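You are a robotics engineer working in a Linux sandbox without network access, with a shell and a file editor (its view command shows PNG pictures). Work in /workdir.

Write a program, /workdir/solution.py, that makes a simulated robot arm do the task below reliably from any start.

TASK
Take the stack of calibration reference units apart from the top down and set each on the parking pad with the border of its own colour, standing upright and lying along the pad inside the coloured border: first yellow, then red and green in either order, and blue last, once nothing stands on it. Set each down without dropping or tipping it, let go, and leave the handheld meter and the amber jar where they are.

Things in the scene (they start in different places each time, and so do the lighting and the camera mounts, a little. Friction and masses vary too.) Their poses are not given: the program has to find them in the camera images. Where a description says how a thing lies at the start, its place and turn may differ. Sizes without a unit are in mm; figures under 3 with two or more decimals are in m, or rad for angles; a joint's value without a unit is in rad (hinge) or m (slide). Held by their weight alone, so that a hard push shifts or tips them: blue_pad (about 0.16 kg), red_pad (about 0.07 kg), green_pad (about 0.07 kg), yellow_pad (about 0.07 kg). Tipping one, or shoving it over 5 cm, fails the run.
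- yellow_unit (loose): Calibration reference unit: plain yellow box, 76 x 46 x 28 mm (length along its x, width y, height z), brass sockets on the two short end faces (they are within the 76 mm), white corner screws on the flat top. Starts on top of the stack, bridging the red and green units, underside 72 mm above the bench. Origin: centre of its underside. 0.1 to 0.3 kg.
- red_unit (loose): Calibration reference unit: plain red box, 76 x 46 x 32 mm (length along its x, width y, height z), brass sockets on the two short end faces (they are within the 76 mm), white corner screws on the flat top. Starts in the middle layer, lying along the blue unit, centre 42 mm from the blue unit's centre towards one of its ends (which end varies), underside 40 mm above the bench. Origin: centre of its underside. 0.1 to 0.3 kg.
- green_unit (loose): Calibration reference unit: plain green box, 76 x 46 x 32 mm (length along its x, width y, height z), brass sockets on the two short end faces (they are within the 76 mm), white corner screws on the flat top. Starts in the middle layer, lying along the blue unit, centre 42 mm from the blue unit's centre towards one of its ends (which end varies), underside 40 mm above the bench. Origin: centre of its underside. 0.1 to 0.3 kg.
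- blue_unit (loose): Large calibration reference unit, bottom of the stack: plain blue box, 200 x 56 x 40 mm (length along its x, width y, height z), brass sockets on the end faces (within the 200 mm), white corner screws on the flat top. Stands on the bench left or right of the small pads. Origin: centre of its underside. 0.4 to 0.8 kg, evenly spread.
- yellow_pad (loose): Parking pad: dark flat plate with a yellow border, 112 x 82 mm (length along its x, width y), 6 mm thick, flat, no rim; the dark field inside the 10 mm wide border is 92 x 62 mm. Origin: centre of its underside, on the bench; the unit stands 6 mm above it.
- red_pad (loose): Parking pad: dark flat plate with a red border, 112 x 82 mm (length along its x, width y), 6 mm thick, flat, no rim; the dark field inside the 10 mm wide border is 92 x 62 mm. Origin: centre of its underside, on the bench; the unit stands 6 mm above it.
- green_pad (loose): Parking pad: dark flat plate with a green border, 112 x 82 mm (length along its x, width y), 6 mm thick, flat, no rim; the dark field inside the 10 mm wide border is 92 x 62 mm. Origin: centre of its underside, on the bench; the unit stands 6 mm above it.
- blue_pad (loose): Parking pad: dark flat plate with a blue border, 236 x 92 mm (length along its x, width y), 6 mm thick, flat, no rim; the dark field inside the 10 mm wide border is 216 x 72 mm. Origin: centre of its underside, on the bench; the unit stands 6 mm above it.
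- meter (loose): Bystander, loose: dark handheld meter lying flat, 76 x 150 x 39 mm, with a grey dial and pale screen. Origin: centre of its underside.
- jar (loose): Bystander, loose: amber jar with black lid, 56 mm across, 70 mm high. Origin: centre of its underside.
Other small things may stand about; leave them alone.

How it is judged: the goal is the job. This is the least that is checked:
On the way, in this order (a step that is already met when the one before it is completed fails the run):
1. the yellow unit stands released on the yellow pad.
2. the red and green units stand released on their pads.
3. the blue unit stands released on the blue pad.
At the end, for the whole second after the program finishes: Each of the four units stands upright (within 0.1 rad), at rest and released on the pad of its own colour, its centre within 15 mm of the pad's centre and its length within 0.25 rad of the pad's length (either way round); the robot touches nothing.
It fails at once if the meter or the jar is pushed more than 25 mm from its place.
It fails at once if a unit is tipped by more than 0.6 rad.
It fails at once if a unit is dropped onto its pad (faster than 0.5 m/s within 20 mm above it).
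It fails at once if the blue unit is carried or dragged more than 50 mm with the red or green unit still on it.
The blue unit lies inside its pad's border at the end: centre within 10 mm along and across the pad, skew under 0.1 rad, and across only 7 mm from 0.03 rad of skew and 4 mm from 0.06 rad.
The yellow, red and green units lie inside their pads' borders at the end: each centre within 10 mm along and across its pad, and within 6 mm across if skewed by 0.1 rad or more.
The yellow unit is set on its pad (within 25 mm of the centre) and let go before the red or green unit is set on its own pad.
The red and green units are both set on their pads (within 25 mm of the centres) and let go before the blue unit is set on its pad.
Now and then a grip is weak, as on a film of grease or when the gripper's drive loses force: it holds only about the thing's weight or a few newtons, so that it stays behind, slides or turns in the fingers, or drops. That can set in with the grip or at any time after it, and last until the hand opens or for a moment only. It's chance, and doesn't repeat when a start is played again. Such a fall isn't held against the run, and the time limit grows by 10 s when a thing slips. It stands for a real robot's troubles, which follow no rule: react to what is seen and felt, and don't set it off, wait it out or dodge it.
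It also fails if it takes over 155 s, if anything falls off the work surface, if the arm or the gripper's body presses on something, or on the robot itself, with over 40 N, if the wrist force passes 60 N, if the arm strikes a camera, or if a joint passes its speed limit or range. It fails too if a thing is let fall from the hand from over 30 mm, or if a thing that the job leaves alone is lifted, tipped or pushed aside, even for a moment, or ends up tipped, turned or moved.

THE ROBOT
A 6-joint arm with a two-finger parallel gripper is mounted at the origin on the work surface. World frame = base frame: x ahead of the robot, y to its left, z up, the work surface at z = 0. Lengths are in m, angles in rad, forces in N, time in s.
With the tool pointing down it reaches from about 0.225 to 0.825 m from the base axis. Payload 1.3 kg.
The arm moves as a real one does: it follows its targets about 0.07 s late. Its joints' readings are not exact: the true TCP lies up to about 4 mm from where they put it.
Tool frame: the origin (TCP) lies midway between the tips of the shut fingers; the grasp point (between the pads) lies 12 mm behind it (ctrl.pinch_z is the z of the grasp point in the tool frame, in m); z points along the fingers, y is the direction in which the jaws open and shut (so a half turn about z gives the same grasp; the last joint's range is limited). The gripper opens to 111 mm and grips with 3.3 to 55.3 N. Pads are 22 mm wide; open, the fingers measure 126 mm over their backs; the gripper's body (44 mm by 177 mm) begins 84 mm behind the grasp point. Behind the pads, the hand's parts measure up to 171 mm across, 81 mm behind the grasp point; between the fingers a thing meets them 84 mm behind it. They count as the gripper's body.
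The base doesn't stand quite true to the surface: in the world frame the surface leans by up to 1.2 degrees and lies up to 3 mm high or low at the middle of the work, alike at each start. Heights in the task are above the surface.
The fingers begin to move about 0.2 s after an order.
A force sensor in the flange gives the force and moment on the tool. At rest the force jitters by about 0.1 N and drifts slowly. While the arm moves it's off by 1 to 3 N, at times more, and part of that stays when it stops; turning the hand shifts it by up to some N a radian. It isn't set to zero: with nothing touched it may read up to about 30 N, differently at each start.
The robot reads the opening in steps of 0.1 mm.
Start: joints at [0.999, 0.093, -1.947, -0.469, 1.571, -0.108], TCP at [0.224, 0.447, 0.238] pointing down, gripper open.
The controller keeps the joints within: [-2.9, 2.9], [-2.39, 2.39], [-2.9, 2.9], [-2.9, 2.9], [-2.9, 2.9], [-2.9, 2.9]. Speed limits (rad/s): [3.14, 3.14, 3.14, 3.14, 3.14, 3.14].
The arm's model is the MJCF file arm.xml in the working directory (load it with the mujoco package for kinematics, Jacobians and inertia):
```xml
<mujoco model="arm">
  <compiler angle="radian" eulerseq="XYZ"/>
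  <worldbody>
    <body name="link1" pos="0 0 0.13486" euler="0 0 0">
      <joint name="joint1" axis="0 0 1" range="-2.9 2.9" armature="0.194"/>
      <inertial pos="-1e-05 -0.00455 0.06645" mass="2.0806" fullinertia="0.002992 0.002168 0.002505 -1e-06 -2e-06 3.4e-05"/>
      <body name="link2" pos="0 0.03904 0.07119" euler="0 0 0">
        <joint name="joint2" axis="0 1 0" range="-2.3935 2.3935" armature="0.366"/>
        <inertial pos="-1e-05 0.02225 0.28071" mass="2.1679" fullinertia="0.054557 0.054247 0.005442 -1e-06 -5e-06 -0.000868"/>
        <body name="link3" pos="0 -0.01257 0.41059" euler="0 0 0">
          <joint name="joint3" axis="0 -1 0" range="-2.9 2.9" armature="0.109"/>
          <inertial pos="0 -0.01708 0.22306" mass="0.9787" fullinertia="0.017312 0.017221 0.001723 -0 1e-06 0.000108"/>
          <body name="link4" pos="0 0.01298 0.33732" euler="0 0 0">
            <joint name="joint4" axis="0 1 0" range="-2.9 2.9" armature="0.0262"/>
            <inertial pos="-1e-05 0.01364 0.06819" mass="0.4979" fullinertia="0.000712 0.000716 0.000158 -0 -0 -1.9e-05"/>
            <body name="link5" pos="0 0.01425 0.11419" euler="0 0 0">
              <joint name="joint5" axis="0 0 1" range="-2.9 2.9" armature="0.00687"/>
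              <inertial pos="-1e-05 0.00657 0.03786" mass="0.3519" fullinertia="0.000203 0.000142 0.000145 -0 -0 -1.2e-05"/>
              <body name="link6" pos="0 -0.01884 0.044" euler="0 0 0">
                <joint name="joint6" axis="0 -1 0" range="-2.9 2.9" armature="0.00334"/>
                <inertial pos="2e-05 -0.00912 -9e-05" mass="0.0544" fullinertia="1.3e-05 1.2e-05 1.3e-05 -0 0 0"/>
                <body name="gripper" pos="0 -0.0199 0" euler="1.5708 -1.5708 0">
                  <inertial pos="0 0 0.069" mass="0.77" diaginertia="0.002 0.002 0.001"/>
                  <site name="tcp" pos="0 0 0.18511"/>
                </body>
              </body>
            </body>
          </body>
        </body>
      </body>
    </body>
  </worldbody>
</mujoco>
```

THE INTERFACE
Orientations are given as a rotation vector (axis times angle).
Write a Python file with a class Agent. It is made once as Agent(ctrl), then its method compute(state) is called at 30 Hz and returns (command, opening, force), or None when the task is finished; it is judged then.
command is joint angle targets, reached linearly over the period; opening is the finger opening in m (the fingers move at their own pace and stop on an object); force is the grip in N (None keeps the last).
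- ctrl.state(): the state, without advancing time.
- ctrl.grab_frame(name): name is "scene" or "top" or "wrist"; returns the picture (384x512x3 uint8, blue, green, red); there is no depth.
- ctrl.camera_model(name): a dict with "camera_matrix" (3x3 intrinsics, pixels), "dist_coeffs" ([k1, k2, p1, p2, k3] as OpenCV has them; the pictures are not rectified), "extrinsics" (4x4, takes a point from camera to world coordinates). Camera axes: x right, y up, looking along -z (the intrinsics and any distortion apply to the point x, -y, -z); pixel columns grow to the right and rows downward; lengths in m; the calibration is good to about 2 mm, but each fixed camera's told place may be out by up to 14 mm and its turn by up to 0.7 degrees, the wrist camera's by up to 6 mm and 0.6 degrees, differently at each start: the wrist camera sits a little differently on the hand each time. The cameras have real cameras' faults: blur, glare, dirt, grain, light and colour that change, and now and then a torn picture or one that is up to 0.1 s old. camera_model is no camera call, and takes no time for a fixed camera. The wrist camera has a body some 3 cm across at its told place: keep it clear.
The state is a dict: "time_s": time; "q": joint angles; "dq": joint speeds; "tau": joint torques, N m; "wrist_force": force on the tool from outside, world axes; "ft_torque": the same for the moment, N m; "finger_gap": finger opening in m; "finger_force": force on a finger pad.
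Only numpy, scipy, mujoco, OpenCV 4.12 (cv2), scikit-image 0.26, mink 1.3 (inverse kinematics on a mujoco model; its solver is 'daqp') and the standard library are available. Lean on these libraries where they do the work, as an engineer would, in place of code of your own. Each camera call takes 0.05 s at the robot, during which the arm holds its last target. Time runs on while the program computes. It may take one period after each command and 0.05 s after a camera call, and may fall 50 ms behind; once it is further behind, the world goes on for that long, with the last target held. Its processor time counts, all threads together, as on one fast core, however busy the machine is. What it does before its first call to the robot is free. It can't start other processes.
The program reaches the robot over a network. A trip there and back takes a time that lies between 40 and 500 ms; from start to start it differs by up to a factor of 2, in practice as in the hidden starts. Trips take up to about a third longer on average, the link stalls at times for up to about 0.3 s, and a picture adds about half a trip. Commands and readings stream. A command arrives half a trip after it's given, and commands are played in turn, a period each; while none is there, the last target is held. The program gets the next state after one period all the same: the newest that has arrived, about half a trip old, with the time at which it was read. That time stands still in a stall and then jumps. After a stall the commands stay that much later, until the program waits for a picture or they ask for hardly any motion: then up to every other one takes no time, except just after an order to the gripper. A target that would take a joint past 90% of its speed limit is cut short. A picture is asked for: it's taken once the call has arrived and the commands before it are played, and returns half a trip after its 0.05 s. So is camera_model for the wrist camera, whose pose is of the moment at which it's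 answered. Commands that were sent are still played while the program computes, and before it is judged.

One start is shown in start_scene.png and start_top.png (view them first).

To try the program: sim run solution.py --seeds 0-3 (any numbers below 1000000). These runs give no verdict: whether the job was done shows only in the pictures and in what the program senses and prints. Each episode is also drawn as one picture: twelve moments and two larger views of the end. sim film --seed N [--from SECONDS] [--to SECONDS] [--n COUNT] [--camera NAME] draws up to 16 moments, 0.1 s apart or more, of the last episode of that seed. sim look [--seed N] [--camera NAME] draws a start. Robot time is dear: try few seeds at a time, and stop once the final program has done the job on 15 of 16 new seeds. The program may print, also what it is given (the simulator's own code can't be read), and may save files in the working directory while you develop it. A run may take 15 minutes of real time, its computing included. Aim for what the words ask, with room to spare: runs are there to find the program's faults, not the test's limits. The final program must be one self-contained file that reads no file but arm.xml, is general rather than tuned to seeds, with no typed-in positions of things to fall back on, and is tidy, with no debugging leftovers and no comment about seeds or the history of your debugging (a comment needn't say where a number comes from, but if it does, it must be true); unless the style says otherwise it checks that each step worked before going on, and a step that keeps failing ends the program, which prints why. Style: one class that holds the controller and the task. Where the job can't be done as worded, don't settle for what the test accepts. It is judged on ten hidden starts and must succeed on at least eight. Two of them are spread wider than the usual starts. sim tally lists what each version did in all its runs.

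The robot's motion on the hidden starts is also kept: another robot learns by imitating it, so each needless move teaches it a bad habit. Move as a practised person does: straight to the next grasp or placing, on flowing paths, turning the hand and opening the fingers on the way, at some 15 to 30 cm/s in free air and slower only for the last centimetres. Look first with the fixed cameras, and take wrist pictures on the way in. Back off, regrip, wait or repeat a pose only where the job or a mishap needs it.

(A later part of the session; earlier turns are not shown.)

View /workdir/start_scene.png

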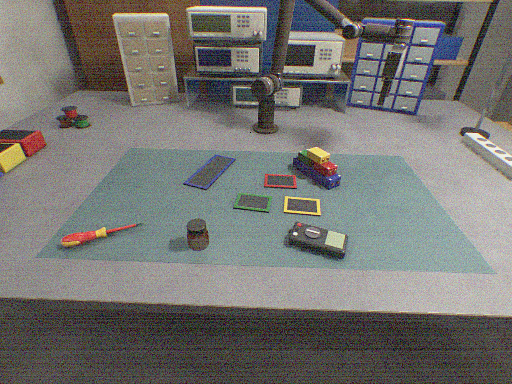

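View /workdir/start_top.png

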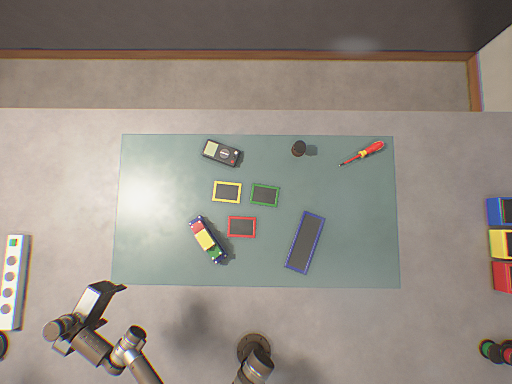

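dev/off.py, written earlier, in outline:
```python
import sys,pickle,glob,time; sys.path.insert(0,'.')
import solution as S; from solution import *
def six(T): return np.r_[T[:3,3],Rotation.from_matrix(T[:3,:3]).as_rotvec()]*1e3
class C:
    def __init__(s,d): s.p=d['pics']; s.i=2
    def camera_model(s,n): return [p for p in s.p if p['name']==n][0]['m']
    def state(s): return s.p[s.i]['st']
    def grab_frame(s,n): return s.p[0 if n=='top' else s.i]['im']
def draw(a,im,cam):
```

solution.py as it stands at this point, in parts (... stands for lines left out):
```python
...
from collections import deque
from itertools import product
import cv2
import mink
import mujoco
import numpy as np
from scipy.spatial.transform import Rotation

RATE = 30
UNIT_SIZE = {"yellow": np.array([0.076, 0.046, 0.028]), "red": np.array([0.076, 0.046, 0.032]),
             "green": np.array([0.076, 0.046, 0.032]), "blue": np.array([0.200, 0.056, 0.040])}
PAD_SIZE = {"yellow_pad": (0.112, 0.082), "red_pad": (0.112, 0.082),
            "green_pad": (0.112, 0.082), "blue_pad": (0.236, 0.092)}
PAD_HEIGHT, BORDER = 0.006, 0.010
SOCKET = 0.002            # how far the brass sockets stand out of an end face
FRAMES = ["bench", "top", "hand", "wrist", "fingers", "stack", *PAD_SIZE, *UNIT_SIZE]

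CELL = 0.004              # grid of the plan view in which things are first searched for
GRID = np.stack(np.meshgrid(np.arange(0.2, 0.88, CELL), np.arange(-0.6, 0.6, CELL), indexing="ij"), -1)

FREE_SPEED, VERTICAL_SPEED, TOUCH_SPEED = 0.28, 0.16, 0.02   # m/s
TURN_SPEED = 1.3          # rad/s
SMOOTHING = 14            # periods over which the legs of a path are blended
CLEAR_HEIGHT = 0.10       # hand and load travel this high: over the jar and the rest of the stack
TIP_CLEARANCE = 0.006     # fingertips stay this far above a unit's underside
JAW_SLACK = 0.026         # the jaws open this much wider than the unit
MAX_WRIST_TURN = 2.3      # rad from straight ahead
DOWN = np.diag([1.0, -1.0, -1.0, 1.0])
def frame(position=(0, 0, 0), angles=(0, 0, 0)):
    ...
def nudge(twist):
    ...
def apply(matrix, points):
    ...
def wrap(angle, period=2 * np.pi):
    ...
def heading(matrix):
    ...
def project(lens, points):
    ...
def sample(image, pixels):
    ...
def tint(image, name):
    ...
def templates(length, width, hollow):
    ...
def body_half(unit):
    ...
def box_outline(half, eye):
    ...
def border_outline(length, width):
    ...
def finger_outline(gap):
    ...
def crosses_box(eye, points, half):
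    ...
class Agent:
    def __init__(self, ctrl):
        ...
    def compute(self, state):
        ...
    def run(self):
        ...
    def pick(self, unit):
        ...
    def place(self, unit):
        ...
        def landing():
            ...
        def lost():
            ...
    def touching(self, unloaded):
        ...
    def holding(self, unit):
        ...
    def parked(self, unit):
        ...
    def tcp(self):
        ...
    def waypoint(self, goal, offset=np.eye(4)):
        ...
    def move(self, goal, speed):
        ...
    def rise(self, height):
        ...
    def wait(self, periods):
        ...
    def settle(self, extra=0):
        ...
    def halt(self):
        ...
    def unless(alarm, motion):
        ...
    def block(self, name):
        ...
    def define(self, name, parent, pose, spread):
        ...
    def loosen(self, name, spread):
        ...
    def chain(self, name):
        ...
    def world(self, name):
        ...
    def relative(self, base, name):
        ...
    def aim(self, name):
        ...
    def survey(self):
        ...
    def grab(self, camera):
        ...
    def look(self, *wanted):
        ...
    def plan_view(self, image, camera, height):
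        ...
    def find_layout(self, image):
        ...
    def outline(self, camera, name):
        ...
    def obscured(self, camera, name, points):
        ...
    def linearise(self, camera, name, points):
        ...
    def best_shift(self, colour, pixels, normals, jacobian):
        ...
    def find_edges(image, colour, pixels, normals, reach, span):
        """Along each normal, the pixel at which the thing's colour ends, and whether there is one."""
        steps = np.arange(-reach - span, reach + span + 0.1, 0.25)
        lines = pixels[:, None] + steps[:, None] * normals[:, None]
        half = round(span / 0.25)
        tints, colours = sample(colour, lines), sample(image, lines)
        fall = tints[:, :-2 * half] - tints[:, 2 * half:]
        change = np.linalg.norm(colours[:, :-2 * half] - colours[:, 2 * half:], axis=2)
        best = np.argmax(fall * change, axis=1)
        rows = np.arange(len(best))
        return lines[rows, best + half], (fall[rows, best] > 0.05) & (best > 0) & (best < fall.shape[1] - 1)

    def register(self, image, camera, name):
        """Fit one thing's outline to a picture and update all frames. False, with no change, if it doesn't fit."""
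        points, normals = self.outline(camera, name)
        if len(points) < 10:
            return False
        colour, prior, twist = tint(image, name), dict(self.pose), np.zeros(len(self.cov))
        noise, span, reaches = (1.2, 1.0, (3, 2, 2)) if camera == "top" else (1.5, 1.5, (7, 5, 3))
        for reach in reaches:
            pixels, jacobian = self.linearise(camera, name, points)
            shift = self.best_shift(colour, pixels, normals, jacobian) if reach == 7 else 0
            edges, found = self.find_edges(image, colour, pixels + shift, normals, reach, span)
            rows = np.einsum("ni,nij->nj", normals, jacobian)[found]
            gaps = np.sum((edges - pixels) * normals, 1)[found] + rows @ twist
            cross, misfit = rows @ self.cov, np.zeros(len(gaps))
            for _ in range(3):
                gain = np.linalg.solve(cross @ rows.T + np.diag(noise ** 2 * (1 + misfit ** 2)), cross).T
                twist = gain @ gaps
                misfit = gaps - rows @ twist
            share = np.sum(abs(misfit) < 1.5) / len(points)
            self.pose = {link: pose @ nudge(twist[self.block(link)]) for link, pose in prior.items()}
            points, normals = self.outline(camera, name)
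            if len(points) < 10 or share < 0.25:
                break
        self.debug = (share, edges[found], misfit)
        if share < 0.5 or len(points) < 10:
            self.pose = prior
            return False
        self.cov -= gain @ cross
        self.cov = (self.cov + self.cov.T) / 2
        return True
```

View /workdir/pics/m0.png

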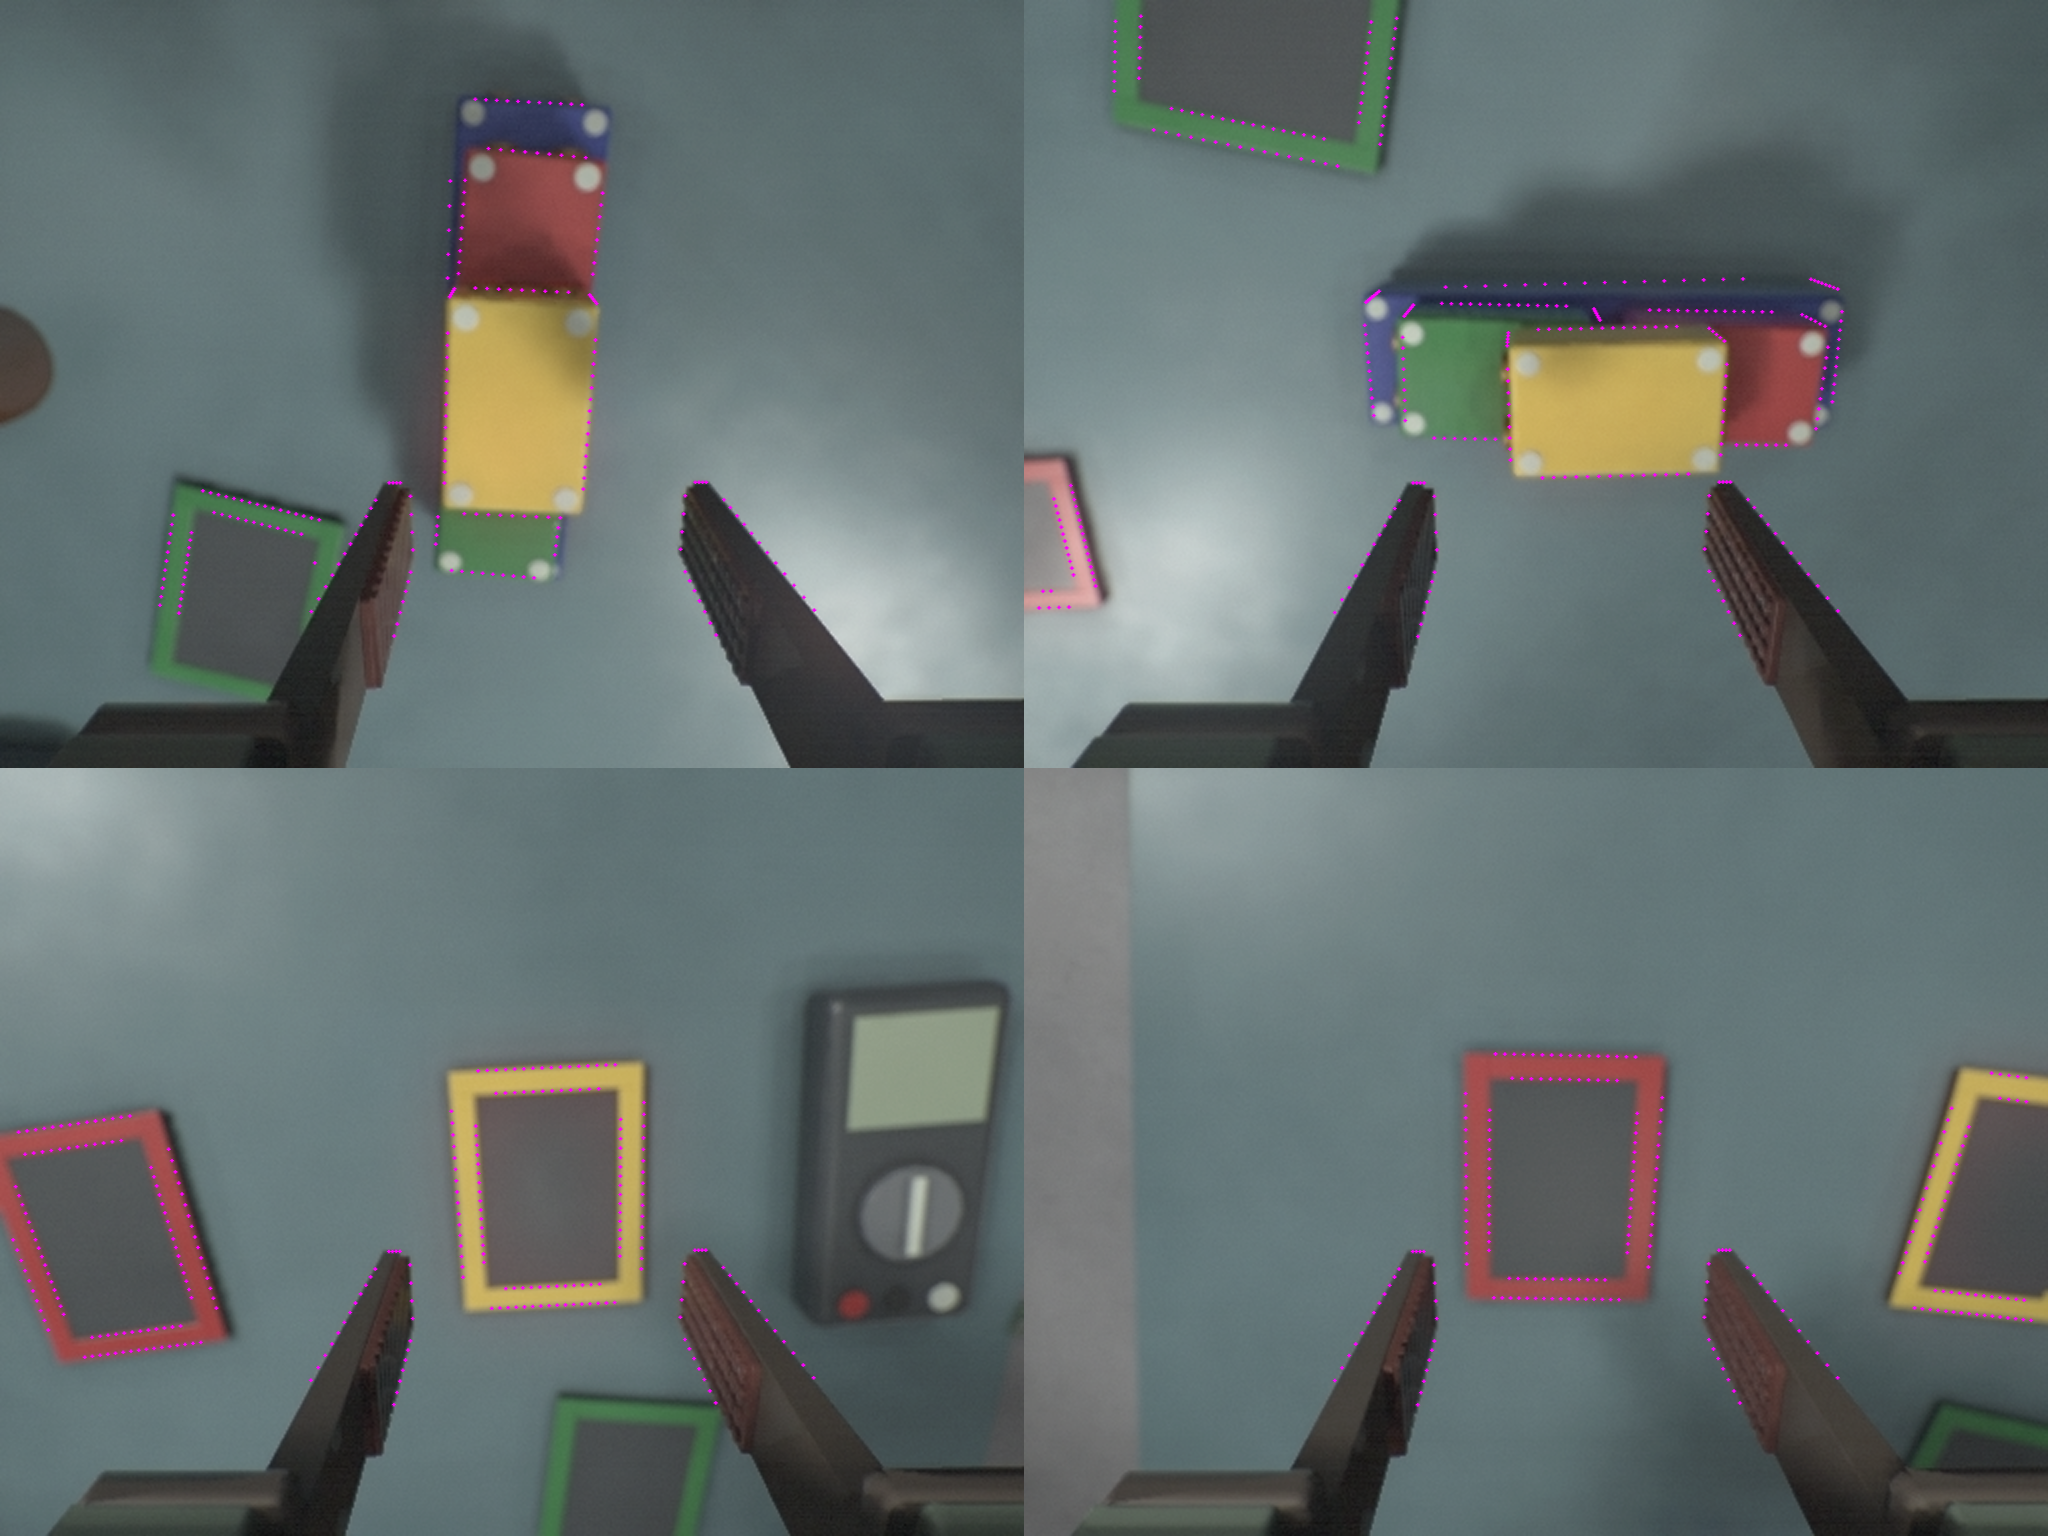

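```bash
cd /workdir; python3 - <<'E'
s=open('solution.py').read()
s=s.replace("""tints, colours = sample(colour, lines), sample(image, lines)""","""tints, colours = sample(colour, lines), sample(image, lines) ** GAMMA""")
s=s.replace("""CELL = 0.004 ""","""GAMMA = 2.2               # blur acts on linear light, so edges are located there
CELL = 0.004 """)
old=s[s.index("            cross, misfit = rows"):s.index("            share = np.sum")]
new='''            # A fit is also off as a whole: a little in pose, and in how wide the colour spreads.
            shared = np.c_[rows[:, self.block(name)] * FIT_ERROR, np.full(len(gaps), 0.4)]
            cross, misfit = rows @ self.cov, np.zeros(len(gaps))
            for _ in range(3):
                variance = noise ** 2 * (1 + misfit ** 2)
                weight = np.linalg.inv(cross @ rows.T + shared @ shared.T + np.diag(variance))
                misfit = variance * (weight @ gaps)
            gain = cross.T @ weight
            twist = gain @ gaps
'''
s=s.replace(old,new)
s=s.replace("CELL = 0.004 ","FIT_ERROR = (0.0004, 0.0004, 0.001, 0.01, 0.01, 0.005)\nCELL = 0.004 ")
open('solution.py','w').write(s)
E
export OMP_NUM_THREADS=1 OPENBLAS_NUM_THREADS=1; python3 dev/off.py 2>/dev/null
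cat > dev/dims.py <<'E'
from off import *
import collections
acc=collections.defaultdict(list)
for k,f in enumerate(sorted(glob.glob('data/h_*'))):
    c=C(pickle.load(open(f,'rb'))); a=Agent(c); a.survey()
    for c.i in range(3,10):
        s=a.look(); im=a.grab('wrist') if 0 else cv2.GaussianBlur(c.p[c.i]['im'].astype(np.float32),(0,0),.9)
        for n in s:
            p,nm=a.outline('wrist',n); px,_=a.linearise('wrist',n,p); e,ok=a.find_edges(im,tint(im,n),px,nm,4,1.5); g=((e-px)*nm).sum(1)
            if n in UNIT_SIZE:
                h=body_half(n); end=abs(abs(p[:,0])-h[0])<1e-6; side=abs(abs(p[:,1])-h[1])<1e-6; top=abs(p[:,2]-h[2])<1e-6
                for nme,m in (('endtop',end&~side&top),('endbot',end&~side&~top),('sidetop',side&~end&top),('sidebot',side&~end&~top),('vert',side&end)): acc[n,nme,k]+=list(g[m&ok])
            else:
                h=np.array(PAD_SIZE[n])/2; o=(abs(p[:,:2])-h).max(1)>-1e-4; acc[n,'out',k]+=list(g[o&ok]); acc[n,'in',k]+=list(g[~o&ok])
for key in sorted({k[:2] for k in acc}): print(key,['%.1f(%d)'%(np.median(acc[key+(k,)]),len(acc[key+(k,)])) for k in range(3)])
E
python3 dev/dims.py 2>/dev/null
```

```text
survey 0.39 ['yellow_pad:1.00/0.23', 'red_pad:1.00/0.23', 'green_pad:1.00/0.23', 'blue_pad:1.00/0.13', 'yellow:0.88/0.18', 'red:0.78/0.30', 'green:1.00/0.28', 'blue:0.89/0.27', 'fingers:0.96/0.22'] [ 4.4  2.5 -1.1  2.  -2.6 -0.5]
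0.044 yellow:0.95/0.64 red:0.96/0.21 green:1.00/0.28 blue:0.89/0.32 green_pad:1.00/0.20
   hand [-0.5  0.5 -0.3 -0.4 -0.4  0.8] mount [ 4.4  2.6 -1.1  1.4 -2.8 -1.5] bench [ 0.  -0.  -0.9  8.5  8.7 -0. ] top [ 3.6  4.8  1.4  4.7 -5.4  4.1]
0.041 yellow:0.82/0.49 red:1.00/0.23 green:1.00/0.25 blue:0.94/0.25 green_pad:1.00/0.18
   hand [-0.4  0.2  0.2 -0.6 -0.  -0.1] mount [ 4.4  2.5 -1.1  1.8 -3.  -1.5] bench [ 0.  -0.  -0.9 10.4  8.5 -0. ] top [ 3.8  4.8  1.9  5.  -5.5  4. ]
0.053 yellow:0.93/0.34 red:0.49/0.83 green:0.46/0.77 blue:0.57/0.39 red_pad:1.00/0.19 green_pad:1.00/0.14
   hand [ 0.6 -2.8  3.3 -1.7 -0.7  1.1] mount [ 4.4  3.  -1.2  0.2 -3.1 -3.2] bench [ 0.  -0.   0.3 10.2  7.5 -0. ] top [ 5.2  3.5  3.4  5.8 -5.7  8.2]
0.032 yellow_pad:1.00/0.21 red_pad:1.00/0.20
   hand [ 3.1 -0.2  0.6 -1.6  2.7  2.3] mount [ 4.1  2.7 -1.1  3.9 -5.4 -5.4] bench [ 0.  -0.   1.5  6.9 10.1 -0. ] top [ 6.5  3.  -0.4  6.4 -6.6  8.3]
0.029 yellow_pad:1.00/0.22 red_pad:1.00/0.17
   hand [-1.9  0.6  1.9  0.1 -0.1  2.3] mount [ 4.3  2.7 -1.2  3.5 -4.5 -5.7] bench [ 0.  -0.   2.   7.8 10.1 -0. ] top [ 6.2  2.9  0.8  6.3 -6.3  8.6]
0.036 blue:1.00/0.26 yellow_pad:1.00/0.22 green_pad:1.00/0.22
   hand [-0.5 -0.3  1.3 -0.3 -0.4  2.3] mount [ 4.2  2.7 -1.2  3.4 -4.7 -5.7] bench [ 0.  -0.   1.9  7.9  9.5 -0. ] top [ 6.2  3.   1.5  6.3 -6.2  8.7]
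0.025 yellow_pad:1.00/0.41 blue_pad:0.99/0.24
   hand [-0.6 -0.1  0.2  0.5  0.   0. ] mount [ 4.3  2.7 -1.3  3.4 -4.3 -6.1] bench [ 0.  -0.   2.1  7.9  9.8 -0. ] top [ 6.1  3.   1.3  6.3 -6.3  7.9]
yellow [ 2.2  1.1 65.9 -0.2 -0.1 24.6]
red [-42.5   0.6  35.9  -0.2  -0.   -8.5]
green [ 41.8  -1.5  36.   -0.2  -0.  -11. ]
blue [ 0.  0.  0.  0. -0.  0.]
survey 0.36 ['yellow_pad:1.00/0.23', 'red_pad:1.00/0.21', 'green_pad:1.00/0.23', 'blue_pad:1.00/0.17', 'yellow:0.77/0.26', 'red:0.74/0.19', 'green:0.71/0.32', 'blue:0.85/0.35', 'fingers:1.00/0.24'] [-0.   4.   1.1  1.7  0.1  1.7]
0.036 yellow:0.84/0.68 red:0.95/0.29 green:0.88/0.23 blue:0.52/0.48
   hand [-0.   0.6 -0.4 -0.6 -0.2  0.7] mount [-0.   4.1  1.2  1.5 -0.4  0.7] bench [ 0.   0.  -0.6 -3.   5.2 -0. ] top [ 1.6 -6.3 -0.9 -5.9 -1.1  4.5]
0.035 yellow:0.66/0.40 red:1.00/0.26 green:0.86/0.33 blue:0.69/0.32
   hand [ 3.1  0.6  0.5  0.1 -0.  -0.5] mount [-0.   4.3  1.2  0.2 -0.2  0.9] bench [ 0.   0.  -0.7 -3.4  5.8 -0. ] top [ 3.6 -6.  -1.7 -6.1 -2.3  4.1]
0.044 yellow:0.98/0.43 red:0.94/0.29 green:0.84/0.57 blue:0.94/0.19 yellow_pad:0.95/0.30
   hand [1.3 1.2 2.1 1.8 0.  2. ] mount [ 0.5  4.7  1.2 -1.   2.6 -0.3] bench [ 0.   0.   0.2 -1.6  6.3 -0. ] top [ 2.4 -7.1 -2.8 -4.1 -1.7  9.1]
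0.039 yellow_pad:1.00/0.23 red_pad:1.00/0.19 green_pad:1.00/0.23
   hand [-4.7  2.3  0.9 -2.5 -3.3  0.5] mount [ 0.7  4.9  1.  -2.6  2.9 -1.4] bench [ 0.   0.   1.3 -0.5  7.9 -0. ] top [-0.7 -8.6 -6.7 -4.2 -1.5  8.2]
0.041 yellow_pad:1.00/0.26 red_pad:1.00/0.17 green_pad:1.00/0.24
   hand [-3.7 -0.5  1.4 -0.8 -2.7 -0. ] mount [ 0.5  5.   0.8 -3.6  2.1 -0.3] bench [ 0.   0.   1.9 -0.4  8.  -0. ] top [-2.1 -8.8 -8.  -3.4 -1.2 10.3]
0.035 yellow_pad:1.00/0.31 red_pad:1.00/0.18 green_pad:0.99/0.20
   hand [-1.1  1.2  0.9 -0.6 -1.   0.9] mount [ 0.5  5.1  0.8 -3.9  2.1 -1.4] bench [ 0.   0.   2.3 -1.6  8.  -0. ] top [-2.9 -9.2 -8.7 -3.3 -1.4  9.9]
0.025 blue_pad:1.00/0.17
   hand [ 0.3 -0.8 -0.5  0.5  0.5 -0.1] mount [ 0.6  5.   0.8 -3.5  3.1 -1.6] bench [ 0.   0.   2.6 -0.4  9.1 -0. ] top [-2.6 -9.4 -8.4 -3.7 -1.4  8.6]
yellow [ -0.7  -0.8  66.    0.1  -0.  -26.1]
red [41.7 -0.6 36.   0.2 -0.2 -9. ]
green [-40.4   0.8  36.    0.3  -0.2  30. ]
blue [0. 0. 0. 0. 0. 0.]
survey 0.50 ['yellow_pad:1.00/0.20', 'red_pad:1.00/0.17', 'green_pad:1.00/0.23', 'blue_pad:1.00/0.18', 'yellow:0.95/0.19', 'red:0.77/0.16', 'green:0.90/0.24', 'blue:0.68/0.43', 'fingers:0.98/0.25'] [-0.9  3.3 -1.3  2.1 -1.1 -2.4]
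0.096 yellow:0.95/0.62 red:0.92/0.22 green:0.88/0.45 blue:0.43/0.38 yellow_pad:1.00/0.33 red_pad:1.00/0.37 green_pad:1.00/0.19
   hand [ 0.3  0.4  0.4 -1.7 -1.   3.3] mount [-0.8  3.7 -1.5  0.9 -1.9 -6.4] bench [ 0.   0.   1.4  6.6  8.9 -0. ] top [ 2.1 -6.8 -2.5 -2.7  1.6 10.8]
0.081 yellow:0.84/0.73 red:0.97/0.28 green:0.86/0.35 blue:0.50/0.55 yellow_pad:1.00/0.24 red_pad:1.00/0.57
   hand [ 0.4 -0.   0.9 -1.1  0.3  0.8] mount [-1.1  3.6 -1.7  1.4 -3.6 -7.2] bench [ 0.  -0.   2.8  4.8 11.1 -0. ] top [ 2.6 -7.2 -2.7 -2.   2.  11.7]
0.061 yellow:0.87/0.62 red:0.73/0.64 green:0.21/1.80 blue:0.62/0.88 yellow_pad:0.50/1.38 red_pad:1.00/0.34 green_pad:1.00/0.25
   hand [0.9 1.6 1.  1.4 0.7 6.8] mount [-0.8  3.8 -1.7  1.8 -2.5 -8.6] bench [ 0.  -0.   3.6  1.3 12.5  0. ] top [ 2.3 -5.9 -2.7 -3.1  2.3 15.8]
0.055 yellow:0.85/0.28 red:0.90/0.48 green:0.90/0.41 blue:0.40/0.93 yellow_pad:1.00/0.24 red_pad:1.00/0.14
   hand [ 0.3  0.7 -0.5 -2.9  0.5 -0.3] mount [-1.   3.7 -1.8  2.1 -3.7 -8.8] bench [ 0.1 -0.   4.3 -1.1 14.3  0. ] top [ 2.4 -6.1 -3.2 -3.3  2.3 16. ]
0.047 blue:0.79/0.39 red_pad:0.99/0.30 green_pad:1.00/0.23 blue_pad:1.00/0.06
   hand [ 1.2 -0.2  1.4 -1.8 -0.2  5. ] mount [ -1.3   4.   -1.8   1.3  -5.4 -10. ] bench [ 0.  -0.   4.  -3.4 12.5  0. ] top [ 1.6 -6.  -2.3 -2.9  1.7 16.9]
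0.045 blue:0.44/0.67 red_pad:0.88/0.27 green_pad:0.91/0.18 blue_pad:1.00/0.25
   hand [ 0.2  0.7  0.6 -0.5  0.4  1.5] mount [-1.3  3.9 -1.8  1.6 -5.7 -9.9] bench [ 0.  -0.   3.8 -3.3 11.8  0. ] top [ 1.6 -5.8 -2.3 -2.8  1.8 17.7]
0.036 red_pad:0.80/0.42 green_pad:0.66/0.39 blue_pad:1.00/0.23
   hand [-0.1  1.1  1.7 -3.1  0.5  0.5] mount [ -1.5   3.9  -1.9   1.6  -7.  -10.4] bench [ 0.  -0.   4.2 -3.4 12.   0. ] top [ 1.4 -5.8 -2.4 -2.8  1.8 17.4]
yellow [-1.4 -5.2 65.9  0.1  0.1 28.5]
red [ 40.3  -3.5  36.    0.1   0.1 115.8]
green [-39.  -11.1  36.    0.2   0.1  76.2]
blue [-0. -0.  0.  0.  0.  0.]
('blue', 'endbot') ['-0.7(4)', 'nan(0)', '-1.0(3)']
('blue', 'endtop') ['0.5(49)', '0.2(42)', '0.0(26)']
('blue', 'sidebot') ['-0.6(2)', '0.4(16)', '0.0(14)']
('blue', 'sidetop') ['0.5(11)', '0.4(6)', 'nan(0)']
('blue', 'vert') ['-0.6(22)', '0.1(16)', '-1.5(17)']
('blue_pad', 'in') ['0.0(60)', '0.2(56)', '0.5(82)']
('blue_pad', 'out') ['0.0(64)', '0.0(48)', '0.2(78)']
('green', 'endbot') ['nan(0)', 'nan(0)', 'nan(0)']
('green', 'endtop') ['0.2(18)', '0.2(20)', '-0.2(14)']
('green', 'sidebot') ['nan(0)', '-1.0(14)', '-0.2(6)']
('green', 'sidetop') ['-0.2(15)', '-0.6(18)', '-1.2(14)']
('green', 'vert') ['nan(0)', '0.2(6)', 'nan(0)']
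('green_pad', 'in') ['0.0(130)', '0.0(68)', '0.2(204)']
('green_pad', 'out') ['0.2(175)', '0.2(93)', '0.5(219)']
('red', 'endbot') ['nan(0)', '0.7(17)', '-0.2(22)']
('red', 'endtop') ['0.0(18)', '0.0(9)', '0.2(7)']
('red', 'sidebot') ['nan(0)', '-0.6(14)', '-1.0(28)']
('red', 'sidetop') ['0.0(34)', '-0.2(33)', '-0.5(40)']
('red', 'vert') ['nan(0)', '-0.2(35)', '-0.5(46)']
('red_pad', 'in') ['0.2(126)', '0.2(121)', '1.2(174)']
('red_pad', 'out') ['0.5(140)', '0.2(141)', '1.2(208)']
('yellow', 'endbot') ['-2.0(11)', '-3.0(11)', '-1.7(21)']
('yellow', 'endtop') ['-1.0(35)', '-1.0(22)', '-1.5(37)']
('yellow', 'sidebot') ['0.0(14)', '0.0(14)', '0.0(27)']
('yellow', 'sidetop') ['0.2(70)', '0.4(70)', '0.2(70)']
('yellow', 'vert') ['-0.7(27)', '-0.1(30)', '-1.0(34)']
('yellow_pad', 'in') ['0.7(117)', '0.5(158)', '1.0(178)']
('yellow_pad', 'out') ['0.5(134)', '1.0(182)', '1.7(202)']
```

```bash
cd /workdir; sed -i 's/^SOCKET = 0.002 /SOCKET = 0.003 /' solution.py; cat > dev/wrap.py <<'E'

import pickle
np.set_printoptions(precision=1,suppress=True,linewidth=200)
def six(T): return np.r_[T[:3,3],Rotation.from_matrix(T[:3,:3]).as_rotvec()]*1e3
Base=Agent
class Agent(Base):
    def __init__(s,ctrl):
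        s.pics=[]; s.log=[]; s.L=[]; s.phase=''
        super().__init__(ctrl); s.M0=s.pose['wrist']
        s.id=int(abs(s.lens['top']['extrinsics'][0][3])*1e7); print('id',s.id)
    def grab(s,cam):
        im=super().grab(cam); s.pics.append(dict(cam=cam,im=im.astype(np.uint8),st=s.state,before=(dict(s.pose),dict(s.parent),s.cov.copy()),told=s.told_hand,gap=s.picture_gap,phase=s.phase)); return im
    def register(s,im,cam,n,*a,**k):
        ok=super().register(im,cam,n,*a,**k); s.L.append(n if ok else '-'+n); s.pics[-1]['after']=(dict(s.pose),dict(s.parent)); return ok
    def look(s,*w):
        s.L=[]; n=len(s.pics); r=super().look(*w); s.pics[-1]['want']=w
        if len(s.pics)-n>1 or not r>=set(w): print('   !! %.1f look'%s.state['time_s'],w,len(s.pics)-n,sorted(r))
        if VERB: print('   %.1f'%s.state['time_s'],w,sorted(r),'hand',six(np.linalg.inv(s.told_hand)@s.pose['hand']))
        return r
    def pick(s,u,*a):
        s.phase='pick '+u; r=yield from super().pick(u,*a)
        if VERB or not r: print('%.1f pick'%s.state['time_s'],u,r,'gap %.1f F %.1f'%(s.state['finger_gap']*1e3,s.state['finger_force']))
        return r
    def halt(s):
        if s.phase.startswith('place'):
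            u=s.phase[6:]; s.hz='z %.1f seat %s'%(1e3*((np.linalg.inv(s.aim(u+'_pad'))@s.tcp()@s.pose[u])[2,3]-UNIT_SIZE[u][2]/2),six(DOWN@s.pose[u]@frame(angles=(np.pi*round(heading(DOWN@s.pose[u])/np.pi),0,0))))
        super().halt()
    def place(s,u,*a):
        s.phase='place '+u; s.hz=''; r=yield from super().place(u,*a); T=s.relative(u+'_pad',u)
        print('%.1f place'%s.state['time_s'],u,r,'off',T[:2,3]*1e3,'skew %.3f'%wrap(heading(T),np.pi),s.hz); return r
    def compute(s,st):
        try: r=super().compute(st)
        except Exception:
            import traceback; traceback.print_exc(); print(traceback.format_exc()); r=None
        s.log.append((st,s.window@np.array(s.trail),s.opening,s.phase,s.arm.q))
        if r is None:
            print('mount',six(np.linalg.inv(s.M0)@s.pose['wrist']),'bench',six(s.pose['bench']))
            pickle.dump(dict(pics=s.pics,log=s.log,lens=s.lens),open('/workdir/data/r_%d.pkl'%s.id,'wb'))
        return r
E
cat > dev/go.sh <<'E'
cd /workdir; (cat solution.py; echo "VERB=${2:-0}"; cat dev/wrap.py; [ -n "$3" ] && cat $3) > dev/t.py; sim run dev/t.py --seeds $1
E
bash dev/go.sh 0-1 1
```

```text
seed 0: ran (13.52 s, 0.5 s of it while the program computed)
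  peaks (forces smoothed over 0.04 s; joint_speed as a share of its limit): {'wrist_N': 13.03, 'joint_speed': 0.29}
  printed:
    id 4783217
       3.7 ('yellow',) ['blue', 'green', 'red', 'yellow', 'yellow_pad'] hand [ 0.   0.5  0.6 -2.2 -0.2  2.3]
    5.1 pick yellow True gap 45.9 F 25.0
       6.4 ('yellow', 'yellow_pad') ['blue', 'green', 'red', 'yellow', 'yellow_pad'] hand [ 1.3 -0.3  0.4 -1.7  0.5 -0.1]
       8.3 ('yellow_pad', 'yellow') ['blue', 'red', 'yellow', 'yellow_pad'] hand [ 3.9  2.1 -0.9 -1.9  2.5  1.1]
    8.3 place yellow True off [ 3.8 -1.4] skew -0.005 z 0.0 seat [ -6.5   0.    5.8   0.  -15.9  -0.4]
       10.0 ('red',) ['blue', 'green', 'red', 'yellow', 'yellow_pad'] hand [ 0.1  0.   0.8 -1.5  1.   0.6]
    11.3 pick red True gap 45.9 F 25.0
    12.0 place red False off [ 201.1 -104.5] skew 0.002 
    Giving up: mishap.
    mount [-1.9  3.6 -1.8  2.  -8.  -5.8] bench [ 0.  -0.   5.  -3.  14.6  0. ]
seed 1: ran (39.2 s, 0.53 s of it while the program computed)
  peaks (forces smoothed over 0.04 s; joint_speed as a share of its limit): {'wrist_N': 12.84, 'joint_speed': 0.57}
  printed:
    id 4511336
       4.5 ('yellow',) ['blue', 'green', 'green_pad', 'yellow'] hand [ 0.8 -0.4 -0.6  0.6  1.  -0.3]
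    6.0 pick yellow True gap 45.9 F 25.0
       8.2 ('yellow', 'yellow_pad') ['red_pad', 'yellow', 'yellow_pad'] hand [ 1.4  0.1  1.4 -1.7  1.1  3. ]
       10.5 ('yellow_pad', 'yellow') ['yellow', 'yellow_pad'] hand [ 0.7  0.2  1.  -0.2 -0.1  0.2]
    10.5 place yellow True off [-0.3 -2.8] skew 0.006 z -4.7 seat [  1.5   0.1   7.    0.1 -19.    0.4]
       13.2 ('red',) ['blue', 'green', 'green_pad', 'red'] hand [-0.7  1.3 -2.3 -1.1  1.5 -2.4]
    14.7 pick red True gap 46.0 F 25.5
       17.2 ('red', 'red_pad') ['red', 'red_pad', 'yellow_pad'] hand [ 1.4 -1.7  3.4  3.   0.6  0.6]
       19.5 ('red_pad', 'red') ['red', 'red_pad'] hand [-0.3 -2.4  1.1  0.2 -0.2 -0.5]
    19.5 place red True off [-0.1 -0.1] skew -0.024 z -6.2 seat [  1.7   0.1   9.1   0.1 -24.5   0.2]
       22.0 ('green',) ['blue', 'green', 'green_pad'] hand [ 1.  -0.1 -0.3 -0.2  1.3  2.1]
    23.4 pick green True gap 45.9 F 15.3
       25.1 ('green', 'green_pad') ['blue', 'green', 'green_pad', 'yellow_pad'] hand [ 1.2 -0.4  0.3  0.4 -0.3  0.5]
       27.4 ('green_pad', 'green') ['green', 'green_pad', 'yellow_pad'] hand [ 0.   1.3 -0.5 -0.   0.1  0.1]
    27.4 place green True off [ 0.2 -3.3] skew -0.013 z -3.7 seat [ 4.   0.   8.8  0.1 -8.2 -0. ]
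       29.5 ('blue',) ['blue', 'green'] hand [-6.  -0.3  0.4  0.8 -3.4  3.8]
    31.1 pick blue True gap 55.9 F 45.0
       34.3 ('blue', 'blue_pad') ['blue', 'blue_pad', 'red_pad'] hand [ 1.1  0.3  3.3  5.7  1.5 -5.5]
       !! 37.7 look ('blue_pad', 'blue') 3 ['blue_pad']
       37.7 ('blue_pad', 'blue') ['blue_pad'] hand [ 1.4 -0.2 -0.2 -0.1  0.2 -1.1]
    37.7 place blue False off [-5.4  1.5] skew -0.000 z -7.0 seat [-1.5 -0.  13.7  0.1 10.3 -0.1]
    Giving up: mishap.
    mount [ 5.5  2.2 -0.9  6.5  4.   0.1] bench [ 0.  -0.   3.3  7.4 10.1  0. ]
seed 0 drawn, picture: /workdir/pics/film_7_0.png
seed 1 drawn, picture: /workdir/pics/film_7_1.png
2 run
```

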